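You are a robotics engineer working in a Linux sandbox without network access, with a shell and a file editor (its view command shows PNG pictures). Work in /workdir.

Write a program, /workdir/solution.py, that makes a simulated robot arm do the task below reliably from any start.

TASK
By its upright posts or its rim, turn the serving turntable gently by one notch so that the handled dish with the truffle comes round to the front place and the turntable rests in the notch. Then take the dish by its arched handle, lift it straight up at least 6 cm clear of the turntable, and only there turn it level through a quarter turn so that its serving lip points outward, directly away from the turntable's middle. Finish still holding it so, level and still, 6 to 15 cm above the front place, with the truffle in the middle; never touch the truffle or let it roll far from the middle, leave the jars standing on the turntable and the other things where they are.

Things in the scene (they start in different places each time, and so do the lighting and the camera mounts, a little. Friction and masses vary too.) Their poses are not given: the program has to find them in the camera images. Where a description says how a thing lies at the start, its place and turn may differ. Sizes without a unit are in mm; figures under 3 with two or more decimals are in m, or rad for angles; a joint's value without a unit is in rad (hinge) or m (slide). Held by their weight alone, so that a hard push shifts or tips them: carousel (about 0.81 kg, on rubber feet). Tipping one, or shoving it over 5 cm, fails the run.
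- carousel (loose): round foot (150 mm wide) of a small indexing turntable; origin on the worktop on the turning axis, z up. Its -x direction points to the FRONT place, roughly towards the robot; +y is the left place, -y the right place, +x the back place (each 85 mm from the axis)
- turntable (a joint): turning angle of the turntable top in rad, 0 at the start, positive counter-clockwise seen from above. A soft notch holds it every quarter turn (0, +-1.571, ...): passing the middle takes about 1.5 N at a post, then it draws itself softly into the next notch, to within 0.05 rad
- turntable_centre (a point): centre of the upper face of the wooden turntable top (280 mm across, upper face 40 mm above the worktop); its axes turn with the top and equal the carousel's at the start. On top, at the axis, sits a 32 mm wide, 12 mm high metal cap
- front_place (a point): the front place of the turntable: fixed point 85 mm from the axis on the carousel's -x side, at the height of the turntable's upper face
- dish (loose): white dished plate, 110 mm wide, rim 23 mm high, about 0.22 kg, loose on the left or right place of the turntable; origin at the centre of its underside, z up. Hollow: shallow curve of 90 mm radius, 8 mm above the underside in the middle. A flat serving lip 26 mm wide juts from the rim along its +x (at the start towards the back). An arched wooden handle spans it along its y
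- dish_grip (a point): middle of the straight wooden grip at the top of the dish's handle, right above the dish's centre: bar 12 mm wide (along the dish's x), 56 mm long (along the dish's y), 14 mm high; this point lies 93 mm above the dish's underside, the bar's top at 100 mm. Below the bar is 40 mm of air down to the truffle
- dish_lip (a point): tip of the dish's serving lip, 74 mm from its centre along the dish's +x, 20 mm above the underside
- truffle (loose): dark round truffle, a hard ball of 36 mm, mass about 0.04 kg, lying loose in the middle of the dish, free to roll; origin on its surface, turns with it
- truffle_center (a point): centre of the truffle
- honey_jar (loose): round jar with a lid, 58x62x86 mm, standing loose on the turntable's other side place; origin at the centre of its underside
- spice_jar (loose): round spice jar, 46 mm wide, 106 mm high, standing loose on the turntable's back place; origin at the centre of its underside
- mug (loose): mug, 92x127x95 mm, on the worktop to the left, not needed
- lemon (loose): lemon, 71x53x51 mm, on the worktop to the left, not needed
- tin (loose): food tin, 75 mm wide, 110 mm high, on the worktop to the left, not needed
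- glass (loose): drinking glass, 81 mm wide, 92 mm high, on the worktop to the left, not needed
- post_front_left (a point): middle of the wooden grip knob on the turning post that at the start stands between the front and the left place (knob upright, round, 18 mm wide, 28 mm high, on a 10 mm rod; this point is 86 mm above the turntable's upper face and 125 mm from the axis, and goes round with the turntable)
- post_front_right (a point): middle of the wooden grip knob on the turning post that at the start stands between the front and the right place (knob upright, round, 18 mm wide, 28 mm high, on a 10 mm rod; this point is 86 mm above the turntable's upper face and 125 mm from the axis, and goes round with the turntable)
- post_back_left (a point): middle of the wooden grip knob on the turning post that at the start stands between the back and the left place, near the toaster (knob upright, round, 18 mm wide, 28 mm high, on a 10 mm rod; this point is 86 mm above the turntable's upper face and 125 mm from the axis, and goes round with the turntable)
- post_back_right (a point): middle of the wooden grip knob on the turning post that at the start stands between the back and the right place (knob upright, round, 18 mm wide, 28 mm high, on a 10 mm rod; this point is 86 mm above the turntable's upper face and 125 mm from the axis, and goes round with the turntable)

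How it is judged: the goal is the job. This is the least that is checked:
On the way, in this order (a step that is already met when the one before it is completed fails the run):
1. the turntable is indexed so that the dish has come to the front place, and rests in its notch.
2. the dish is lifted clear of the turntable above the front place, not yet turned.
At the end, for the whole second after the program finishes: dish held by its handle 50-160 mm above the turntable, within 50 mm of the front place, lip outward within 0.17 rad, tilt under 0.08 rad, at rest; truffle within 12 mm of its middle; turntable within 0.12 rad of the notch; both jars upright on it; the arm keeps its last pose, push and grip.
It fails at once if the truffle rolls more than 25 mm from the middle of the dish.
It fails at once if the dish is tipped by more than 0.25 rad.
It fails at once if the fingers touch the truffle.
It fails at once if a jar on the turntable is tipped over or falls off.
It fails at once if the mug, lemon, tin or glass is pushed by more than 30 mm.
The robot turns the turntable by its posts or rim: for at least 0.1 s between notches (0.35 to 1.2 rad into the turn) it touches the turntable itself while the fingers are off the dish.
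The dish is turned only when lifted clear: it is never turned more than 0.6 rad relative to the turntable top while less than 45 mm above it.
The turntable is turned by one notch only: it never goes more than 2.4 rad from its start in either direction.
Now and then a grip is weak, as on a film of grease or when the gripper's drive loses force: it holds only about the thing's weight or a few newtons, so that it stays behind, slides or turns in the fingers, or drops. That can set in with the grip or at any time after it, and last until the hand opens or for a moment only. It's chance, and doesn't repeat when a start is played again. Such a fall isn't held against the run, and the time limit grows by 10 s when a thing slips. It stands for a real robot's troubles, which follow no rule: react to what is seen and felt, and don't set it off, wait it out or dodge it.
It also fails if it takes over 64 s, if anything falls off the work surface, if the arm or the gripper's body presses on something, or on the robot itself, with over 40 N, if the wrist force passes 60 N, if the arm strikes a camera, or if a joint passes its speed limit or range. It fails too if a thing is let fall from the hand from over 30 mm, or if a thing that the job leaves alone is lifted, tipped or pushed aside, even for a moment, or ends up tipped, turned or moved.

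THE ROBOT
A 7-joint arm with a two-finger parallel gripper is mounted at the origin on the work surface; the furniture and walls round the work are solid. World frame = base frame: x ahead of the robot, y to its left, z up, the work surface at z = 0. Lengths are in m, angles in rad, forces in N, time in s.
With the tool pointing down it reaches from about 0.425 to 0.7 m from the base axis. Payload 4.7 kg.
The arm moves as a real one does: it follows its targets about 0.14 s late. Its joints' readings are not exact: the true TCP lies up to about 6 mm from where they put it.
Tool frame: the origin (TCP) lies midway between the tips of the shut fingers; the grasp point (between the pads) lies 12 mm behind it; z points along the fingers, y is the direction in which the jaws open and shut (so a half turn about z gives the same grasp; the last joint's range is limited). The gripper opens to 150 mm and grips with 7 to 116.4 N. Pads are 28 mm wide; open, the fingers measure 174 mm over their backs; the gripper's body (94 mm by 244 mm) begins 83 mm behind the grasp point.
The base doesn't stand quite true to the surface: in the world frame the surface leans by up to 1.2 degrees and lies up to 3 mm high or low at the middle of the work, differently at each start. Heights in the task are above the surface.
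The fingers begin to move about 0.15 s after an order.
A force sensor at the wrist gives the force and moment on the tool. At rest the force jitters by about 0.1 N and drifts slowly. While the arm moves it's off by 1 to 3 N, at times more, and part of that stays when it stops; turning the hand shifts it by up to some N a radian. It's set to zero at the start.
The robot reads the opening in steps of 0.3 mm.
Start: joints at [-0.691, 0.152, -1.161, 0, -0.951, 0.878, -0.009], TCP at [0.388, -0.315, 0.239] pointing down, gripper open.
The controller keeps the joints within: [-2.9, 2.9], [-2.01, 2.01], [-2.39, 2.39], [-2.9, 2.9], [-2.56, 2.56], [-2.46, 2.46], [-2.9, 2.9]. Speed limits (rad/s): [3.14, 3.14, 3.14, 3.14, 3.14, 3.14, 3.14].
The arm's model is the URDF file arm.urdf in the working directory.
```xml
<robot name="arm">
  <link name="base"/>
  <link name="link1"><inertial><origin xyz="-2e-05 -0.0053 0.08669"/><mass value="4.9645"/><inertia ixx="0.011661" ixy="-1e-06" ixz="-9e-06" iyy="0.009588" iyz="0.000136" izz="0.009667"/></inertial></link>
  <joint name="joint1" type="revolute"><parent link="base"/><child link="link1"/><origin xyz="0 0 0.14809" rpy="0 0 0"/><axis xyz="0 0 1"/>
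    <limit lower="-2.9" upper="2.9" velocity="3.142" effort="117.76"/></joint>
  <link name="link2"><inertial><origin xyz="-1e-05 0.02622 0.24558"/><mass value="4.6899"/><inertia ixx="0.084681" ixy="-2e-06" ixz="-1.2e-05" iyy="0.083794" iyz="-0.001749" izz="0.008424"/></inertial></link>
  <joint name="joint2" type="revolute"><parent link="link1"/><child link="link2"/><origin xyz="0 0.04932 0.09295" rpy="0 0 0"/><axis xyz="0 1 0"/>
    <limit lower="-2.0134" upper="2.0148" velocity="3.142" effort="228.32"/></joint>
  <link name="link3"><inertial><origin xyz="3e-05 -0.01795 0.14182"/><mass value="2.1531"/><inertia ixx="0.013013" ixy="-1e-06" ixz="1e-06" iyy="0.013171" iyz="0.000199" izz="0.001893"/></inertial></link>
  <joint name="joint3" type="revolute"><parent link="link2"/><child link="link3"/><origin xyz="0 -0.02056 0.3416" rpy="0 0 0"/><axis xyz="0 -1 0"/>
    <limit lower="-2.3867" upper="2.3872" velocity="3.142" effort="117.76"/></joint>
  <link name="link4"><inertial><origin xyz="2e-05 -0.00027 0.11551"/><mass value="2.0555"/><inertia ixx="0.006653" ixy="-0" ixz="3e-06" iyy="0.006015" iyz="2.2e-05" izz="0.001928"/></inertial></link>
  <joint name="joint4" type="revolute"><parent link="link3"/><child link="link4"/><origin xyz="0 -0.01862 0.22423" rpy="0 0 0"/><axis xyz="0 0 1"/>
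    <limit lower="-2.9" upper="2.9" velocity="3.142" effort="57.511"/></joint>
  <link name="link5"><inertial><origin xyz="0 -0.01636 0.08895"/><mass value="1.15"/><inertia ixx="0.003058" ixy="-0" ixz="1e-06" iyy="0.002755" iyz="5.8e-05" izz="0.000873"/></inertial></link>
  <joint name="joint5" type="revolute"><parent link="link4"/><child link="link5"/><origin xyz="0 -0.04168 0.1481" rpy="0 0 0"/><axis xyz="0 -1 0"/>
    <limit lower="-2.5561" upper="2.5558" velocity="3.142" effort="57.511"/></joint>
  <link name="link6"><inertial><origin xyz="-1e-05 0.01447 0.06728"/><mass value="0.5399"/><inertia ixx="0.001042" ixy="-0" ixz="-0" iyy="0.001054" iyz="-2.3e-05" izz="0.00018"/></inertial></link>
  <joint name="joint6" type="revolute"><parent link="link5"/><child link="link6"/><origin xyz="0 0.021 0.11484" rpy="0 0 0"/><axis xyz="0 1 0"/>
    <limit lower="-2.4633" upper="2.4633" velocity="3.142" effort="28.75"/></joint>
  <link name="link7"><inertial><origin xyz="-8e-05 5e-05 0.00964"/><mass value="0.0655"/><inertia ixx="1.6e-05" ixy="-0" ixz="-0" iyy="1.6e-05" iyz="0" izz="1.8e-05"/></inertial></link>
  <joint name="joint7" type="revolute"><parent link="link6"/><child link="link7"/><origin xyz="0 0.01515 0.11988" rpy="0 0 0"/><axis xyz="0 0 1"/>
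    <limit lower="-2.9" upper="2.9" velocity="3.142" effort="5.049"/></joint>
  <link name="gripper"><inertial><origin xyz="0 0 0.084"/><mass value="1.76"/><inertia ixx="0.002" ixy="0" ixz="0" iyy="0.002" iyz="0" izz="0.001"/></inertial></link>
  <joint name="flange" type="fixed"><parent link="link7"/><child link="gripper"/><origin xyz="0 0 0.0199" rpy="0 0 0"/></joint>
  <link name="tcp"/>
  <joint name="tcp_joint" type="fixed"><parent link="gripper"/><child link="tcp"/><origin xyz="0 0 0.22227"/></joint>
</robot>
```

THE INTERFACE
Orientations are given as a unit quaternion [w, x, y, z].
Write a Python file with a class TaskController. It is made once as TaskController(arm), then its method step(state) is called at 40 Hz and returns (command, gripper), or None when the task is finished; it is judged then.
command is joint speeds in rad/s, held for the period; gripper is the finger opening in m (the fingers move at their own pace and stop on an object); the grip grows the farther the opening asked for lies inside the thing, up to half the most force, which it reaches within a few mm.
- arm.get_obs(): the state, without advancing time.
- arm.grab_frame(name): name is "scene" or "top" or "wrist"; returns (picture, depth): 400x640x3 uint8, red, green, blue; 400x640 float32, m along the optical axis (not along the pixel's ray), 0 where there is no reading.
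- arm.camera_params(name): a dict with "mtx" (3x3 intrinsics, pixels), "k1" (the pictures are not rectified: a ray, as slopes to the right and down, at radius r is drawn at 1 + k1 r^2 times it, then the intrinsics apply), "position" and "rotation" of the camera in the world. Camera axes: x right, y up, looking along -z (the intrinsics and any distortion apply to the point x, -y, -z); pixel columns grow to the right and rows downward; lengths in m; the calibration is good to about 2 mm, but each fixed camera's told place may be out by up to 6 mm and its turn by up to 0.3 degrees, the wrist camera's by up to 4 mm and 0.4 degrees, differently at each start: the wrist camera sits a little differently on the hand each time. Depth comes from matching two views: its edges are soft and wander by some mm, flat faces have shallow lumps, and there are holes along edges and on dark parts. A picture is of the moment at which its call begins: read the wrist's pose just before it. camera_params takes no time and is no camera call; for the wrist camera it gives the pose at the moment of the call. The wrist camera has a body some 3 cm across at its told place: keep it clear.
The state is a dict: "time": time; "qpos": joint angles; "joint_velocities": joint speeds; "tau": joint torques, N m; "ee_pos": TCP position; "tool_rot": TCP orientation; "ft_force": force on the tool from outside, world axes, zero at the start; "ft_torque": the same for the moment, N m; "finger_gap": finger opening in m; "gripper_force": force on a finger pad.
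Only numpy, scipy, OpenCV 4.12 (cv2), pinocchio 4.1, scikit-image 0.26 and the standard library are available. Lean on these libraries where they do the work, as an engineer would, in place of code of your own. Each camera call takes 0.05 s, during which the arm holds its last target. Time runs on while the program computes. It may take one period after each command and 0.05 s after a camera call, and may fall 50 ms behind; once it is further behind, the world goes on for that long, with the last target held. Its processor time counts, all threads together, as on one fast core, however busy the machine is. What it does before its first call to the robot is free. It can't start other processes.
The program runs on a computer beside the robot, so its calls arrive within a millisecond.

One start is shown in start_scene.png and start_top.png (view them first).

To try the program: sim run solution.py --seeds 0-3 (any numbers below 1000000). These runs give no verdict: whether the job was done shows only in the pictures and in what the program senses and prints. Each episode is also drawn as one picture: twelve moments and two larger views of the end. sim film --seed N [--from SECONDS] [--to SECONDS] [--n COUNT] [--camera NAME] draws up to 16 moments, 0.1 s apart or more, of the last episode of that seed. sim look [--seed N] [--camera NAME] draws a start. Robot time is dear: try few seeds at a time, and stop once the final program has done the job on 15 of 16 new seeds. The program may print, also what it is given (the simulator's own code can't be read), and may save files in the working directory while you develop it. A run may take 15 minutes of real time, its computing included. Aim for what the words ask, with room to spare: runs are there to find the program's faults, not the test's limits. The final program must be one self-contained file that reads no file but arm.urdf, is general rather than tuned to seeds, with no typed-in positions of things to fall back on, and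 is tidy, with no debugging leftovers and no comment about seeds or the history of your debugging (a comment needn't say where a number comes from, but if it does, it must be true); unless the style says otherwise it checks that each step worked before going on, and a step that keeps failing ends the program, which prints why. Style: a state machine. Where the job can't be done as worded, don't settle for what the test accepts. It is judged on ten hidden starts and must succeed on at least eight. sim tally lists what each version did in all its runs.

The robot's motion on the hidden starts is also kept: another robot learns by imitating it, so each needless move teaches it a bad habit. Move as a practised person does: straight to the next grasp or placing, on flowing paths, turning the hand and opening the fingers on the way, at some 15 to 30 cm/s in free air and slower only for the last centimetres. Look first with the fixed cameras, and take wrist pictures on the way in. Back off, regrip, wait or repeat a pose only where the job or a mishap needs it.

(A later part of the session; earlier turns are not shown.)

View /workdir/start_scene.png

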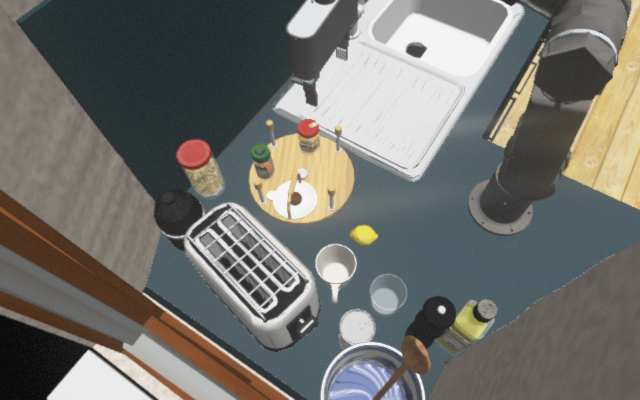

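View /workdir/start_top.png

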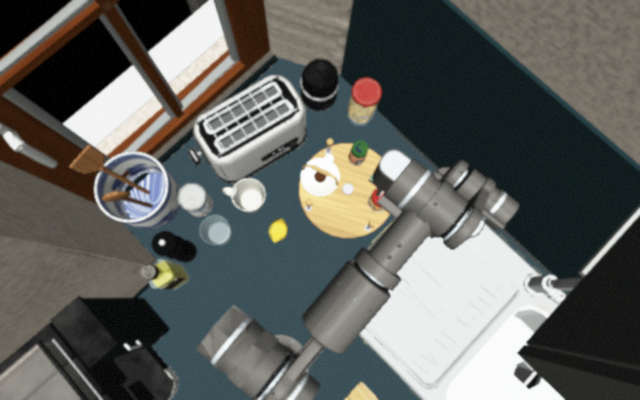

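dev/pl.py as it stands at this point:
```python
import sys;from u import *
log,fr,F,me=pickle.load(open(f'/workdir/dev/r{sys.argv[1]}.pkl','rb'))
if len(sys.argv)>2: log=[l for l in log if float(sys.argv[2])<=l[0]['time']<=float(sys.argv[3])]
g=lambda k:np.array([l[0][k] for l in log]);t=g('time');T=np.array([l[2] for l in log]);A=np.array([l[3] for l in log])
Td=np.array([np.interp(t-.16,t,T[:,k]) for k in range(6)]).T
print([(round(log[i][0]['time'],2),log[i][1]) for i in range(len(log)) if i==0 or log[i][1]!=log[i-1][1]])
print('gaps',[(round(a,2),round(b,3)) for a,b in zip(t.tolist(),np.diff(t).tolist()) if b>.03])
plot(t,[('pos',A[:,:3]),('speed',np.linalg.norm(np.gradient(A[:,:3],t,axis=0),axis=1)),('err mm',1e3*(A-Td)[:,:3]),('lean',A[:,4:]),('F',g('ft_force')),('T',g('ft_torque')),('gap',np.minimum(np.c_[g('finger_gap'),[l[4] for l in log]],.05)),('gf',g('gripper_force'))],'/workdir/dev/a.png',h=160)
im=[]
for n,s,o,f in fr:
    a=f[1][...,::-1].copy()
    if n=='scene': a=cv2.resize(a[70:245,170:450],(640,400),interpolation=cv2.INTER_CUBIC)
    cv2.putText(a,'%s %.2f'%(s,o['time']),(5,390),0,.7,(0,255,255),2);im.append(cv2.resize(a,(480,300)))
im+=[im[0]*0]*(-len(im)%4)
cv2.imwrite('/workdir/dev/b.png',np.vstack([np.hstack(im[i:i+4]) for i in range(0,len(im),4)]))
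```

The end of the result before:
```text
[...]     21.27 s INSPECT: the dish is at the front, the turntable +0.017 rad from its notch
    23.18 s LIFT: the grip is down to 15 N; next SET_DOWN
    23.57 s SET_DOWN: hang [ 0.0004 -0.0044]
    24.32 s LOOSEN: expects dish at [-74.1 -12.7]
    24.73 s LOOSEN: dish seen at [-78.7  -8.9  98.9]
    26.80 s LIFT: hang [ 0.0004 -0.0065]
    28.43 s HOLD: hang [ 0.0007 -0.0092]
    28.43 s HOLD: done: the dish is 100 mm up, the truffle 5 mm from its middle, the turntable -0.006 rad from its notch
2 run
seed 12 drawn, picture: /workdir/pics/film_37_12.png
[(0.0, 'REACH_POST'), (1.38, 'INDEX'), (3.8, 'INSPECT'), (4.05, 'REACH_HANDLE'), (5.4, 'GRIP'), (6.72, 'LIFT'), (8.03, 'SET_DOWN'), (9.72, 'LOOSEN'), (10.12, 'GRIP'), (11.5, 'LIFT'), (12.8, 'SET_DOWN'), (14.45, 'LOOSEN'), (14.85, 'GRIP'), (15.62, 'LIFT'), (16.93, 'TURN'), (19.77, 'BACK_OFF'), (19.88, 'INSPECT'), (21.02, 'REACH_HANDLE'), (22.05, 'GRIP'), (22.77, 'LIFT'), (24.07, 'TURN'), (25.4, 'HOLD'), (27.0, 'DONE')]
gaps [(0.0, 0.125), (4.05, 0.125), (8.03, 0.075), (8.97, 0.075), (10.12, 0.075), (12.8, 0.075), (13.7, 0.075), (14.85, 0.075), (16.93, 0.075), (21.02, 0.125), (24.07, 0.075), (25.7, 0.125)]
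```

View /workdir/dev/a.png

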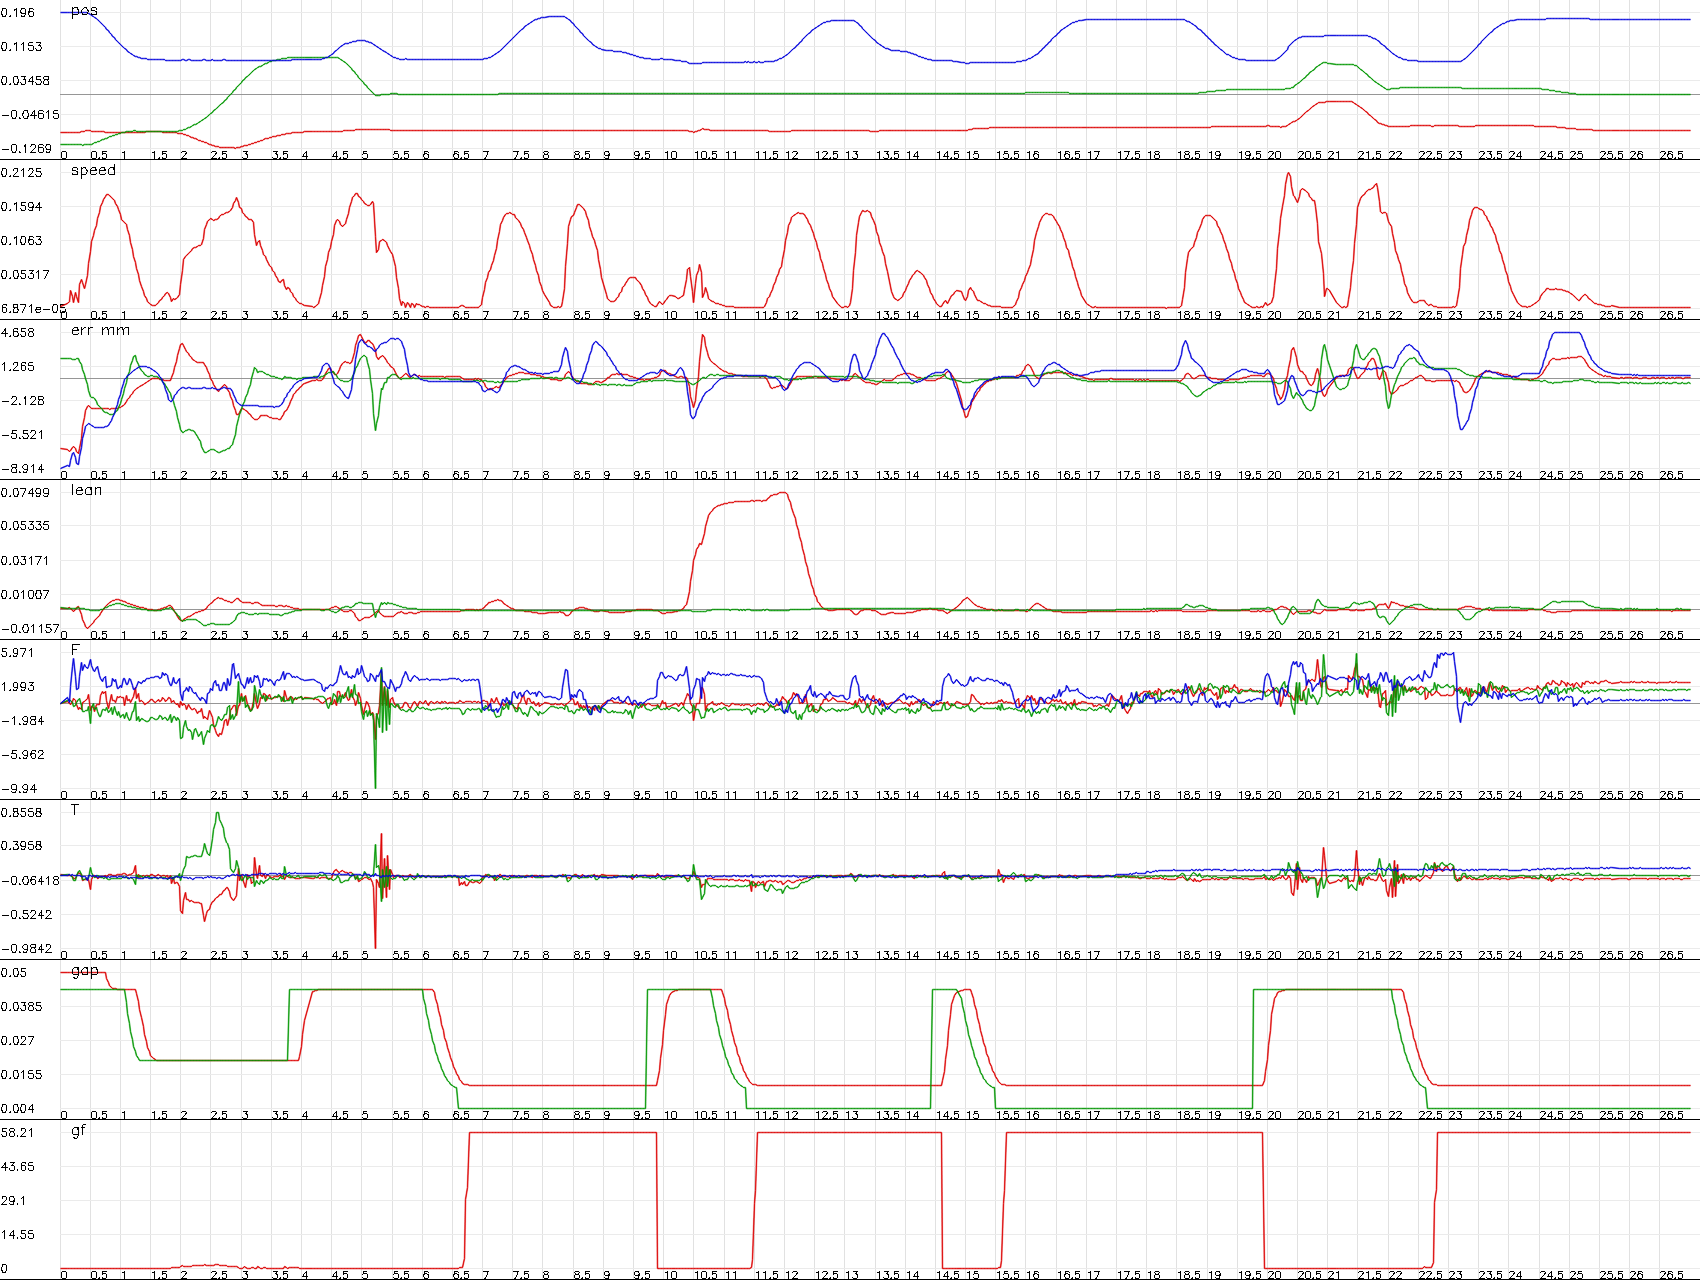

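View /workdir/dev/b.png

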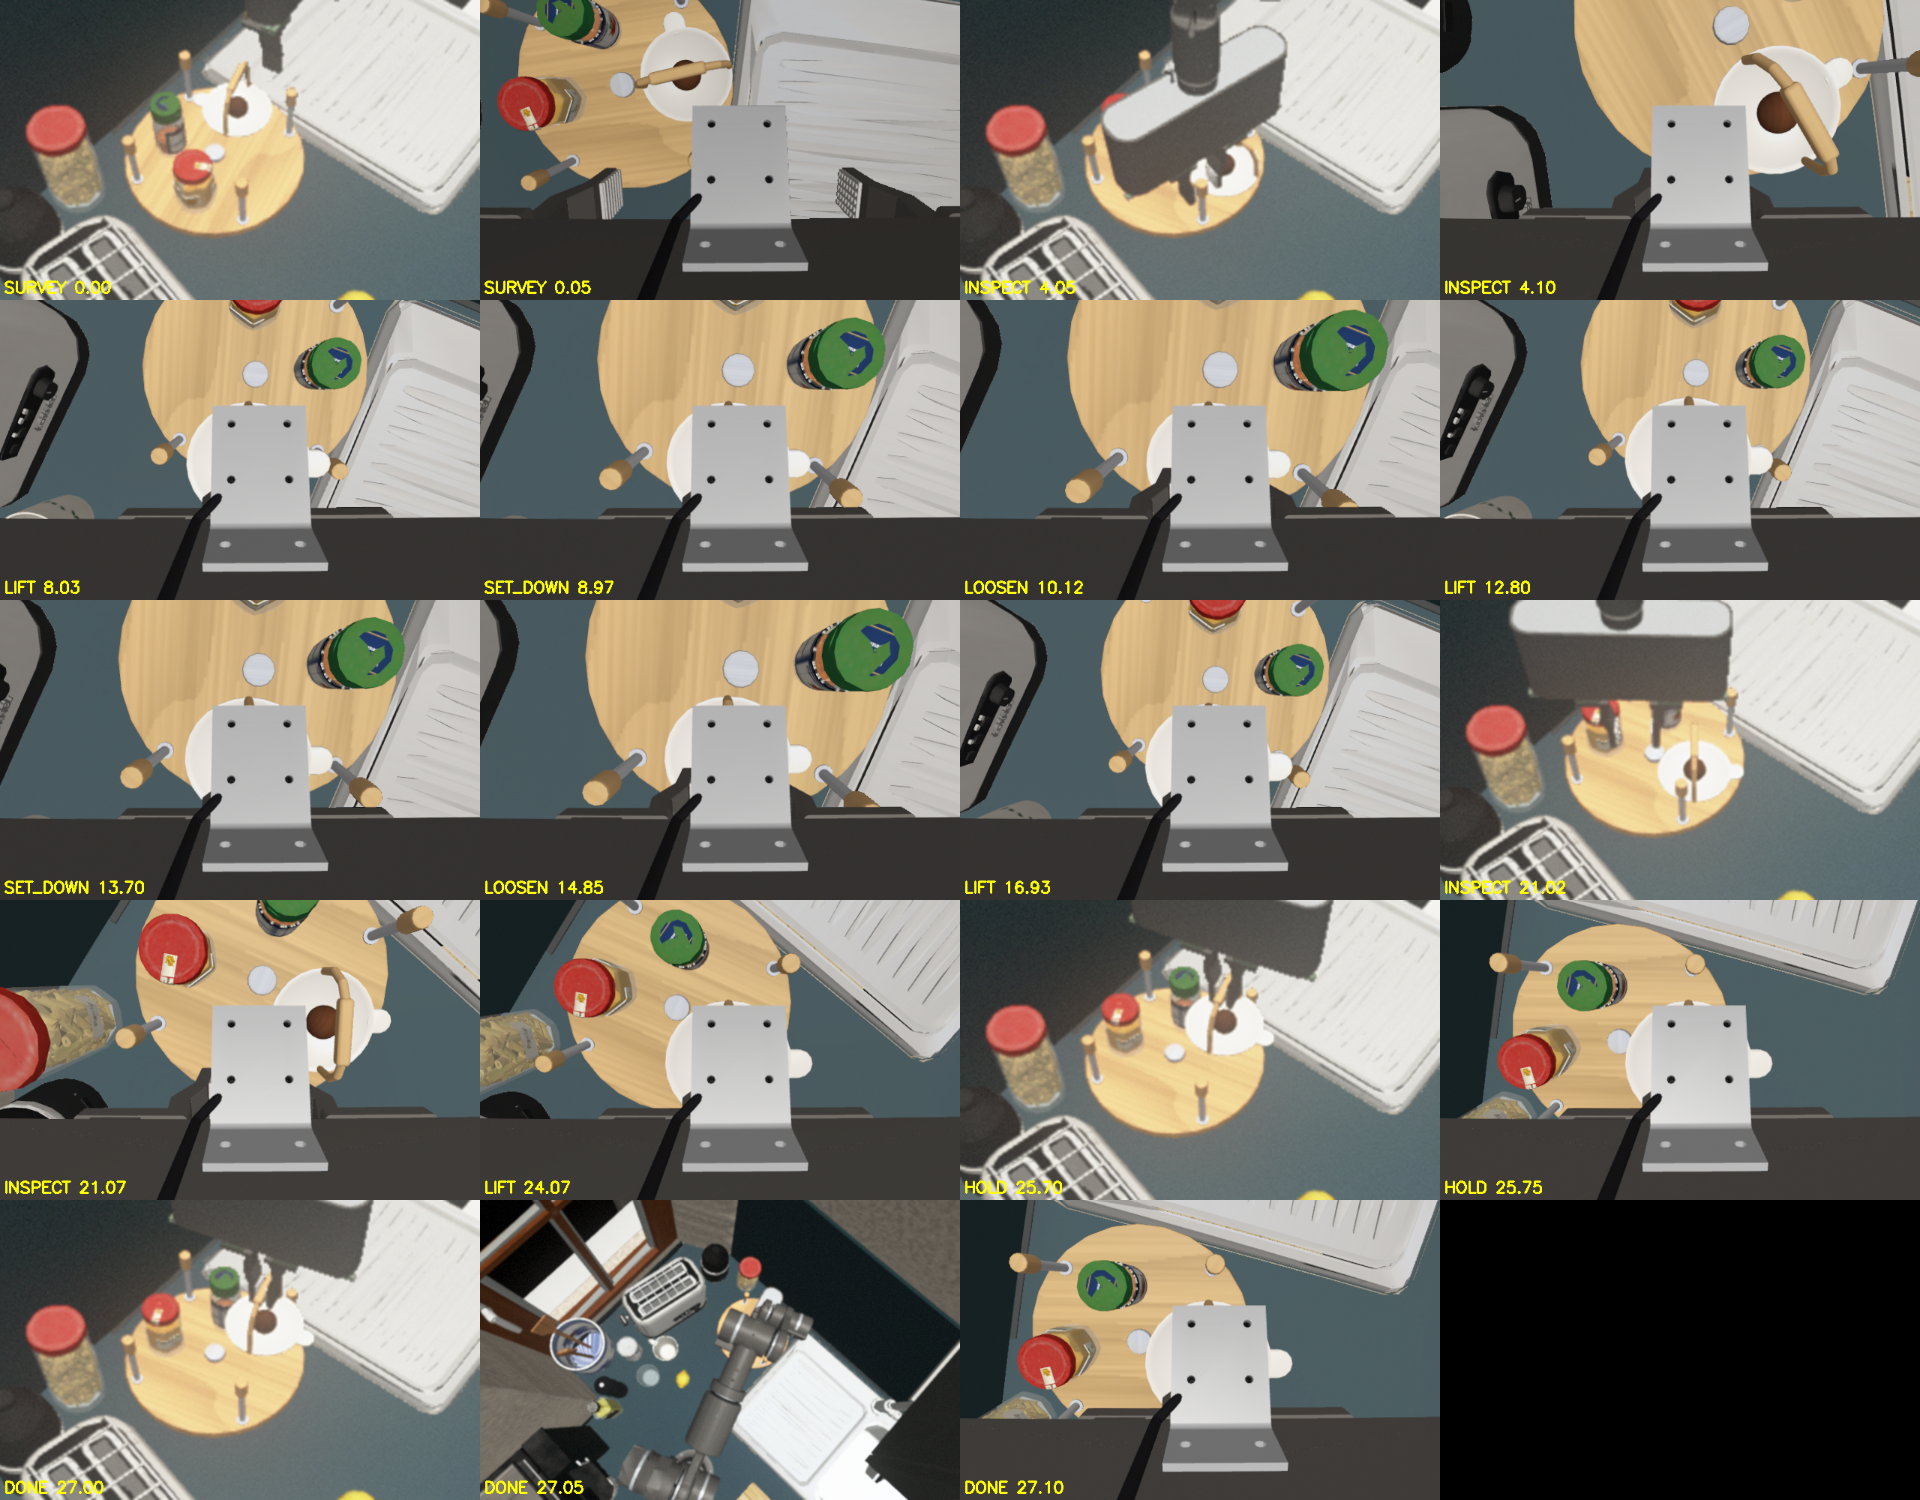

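```bash
cd /workdir; python dev/pl.py 12 22 27
```

View /workdir/dev/a.png

```text
[(22.0, 'REACH_HANDLE'), (22.25, 'GRIP'), (22.98, 'LIFT'), (23.18, 'SET_DOWN'), (24.32, 'LOOSEN'), (24.73, 'GRIP'), (25.5, 'LIFT'), (26.8, 'TURN')]
gaps [(23.57, 0.075), (24.73, 0.075), (26.8, 0.075)]
```

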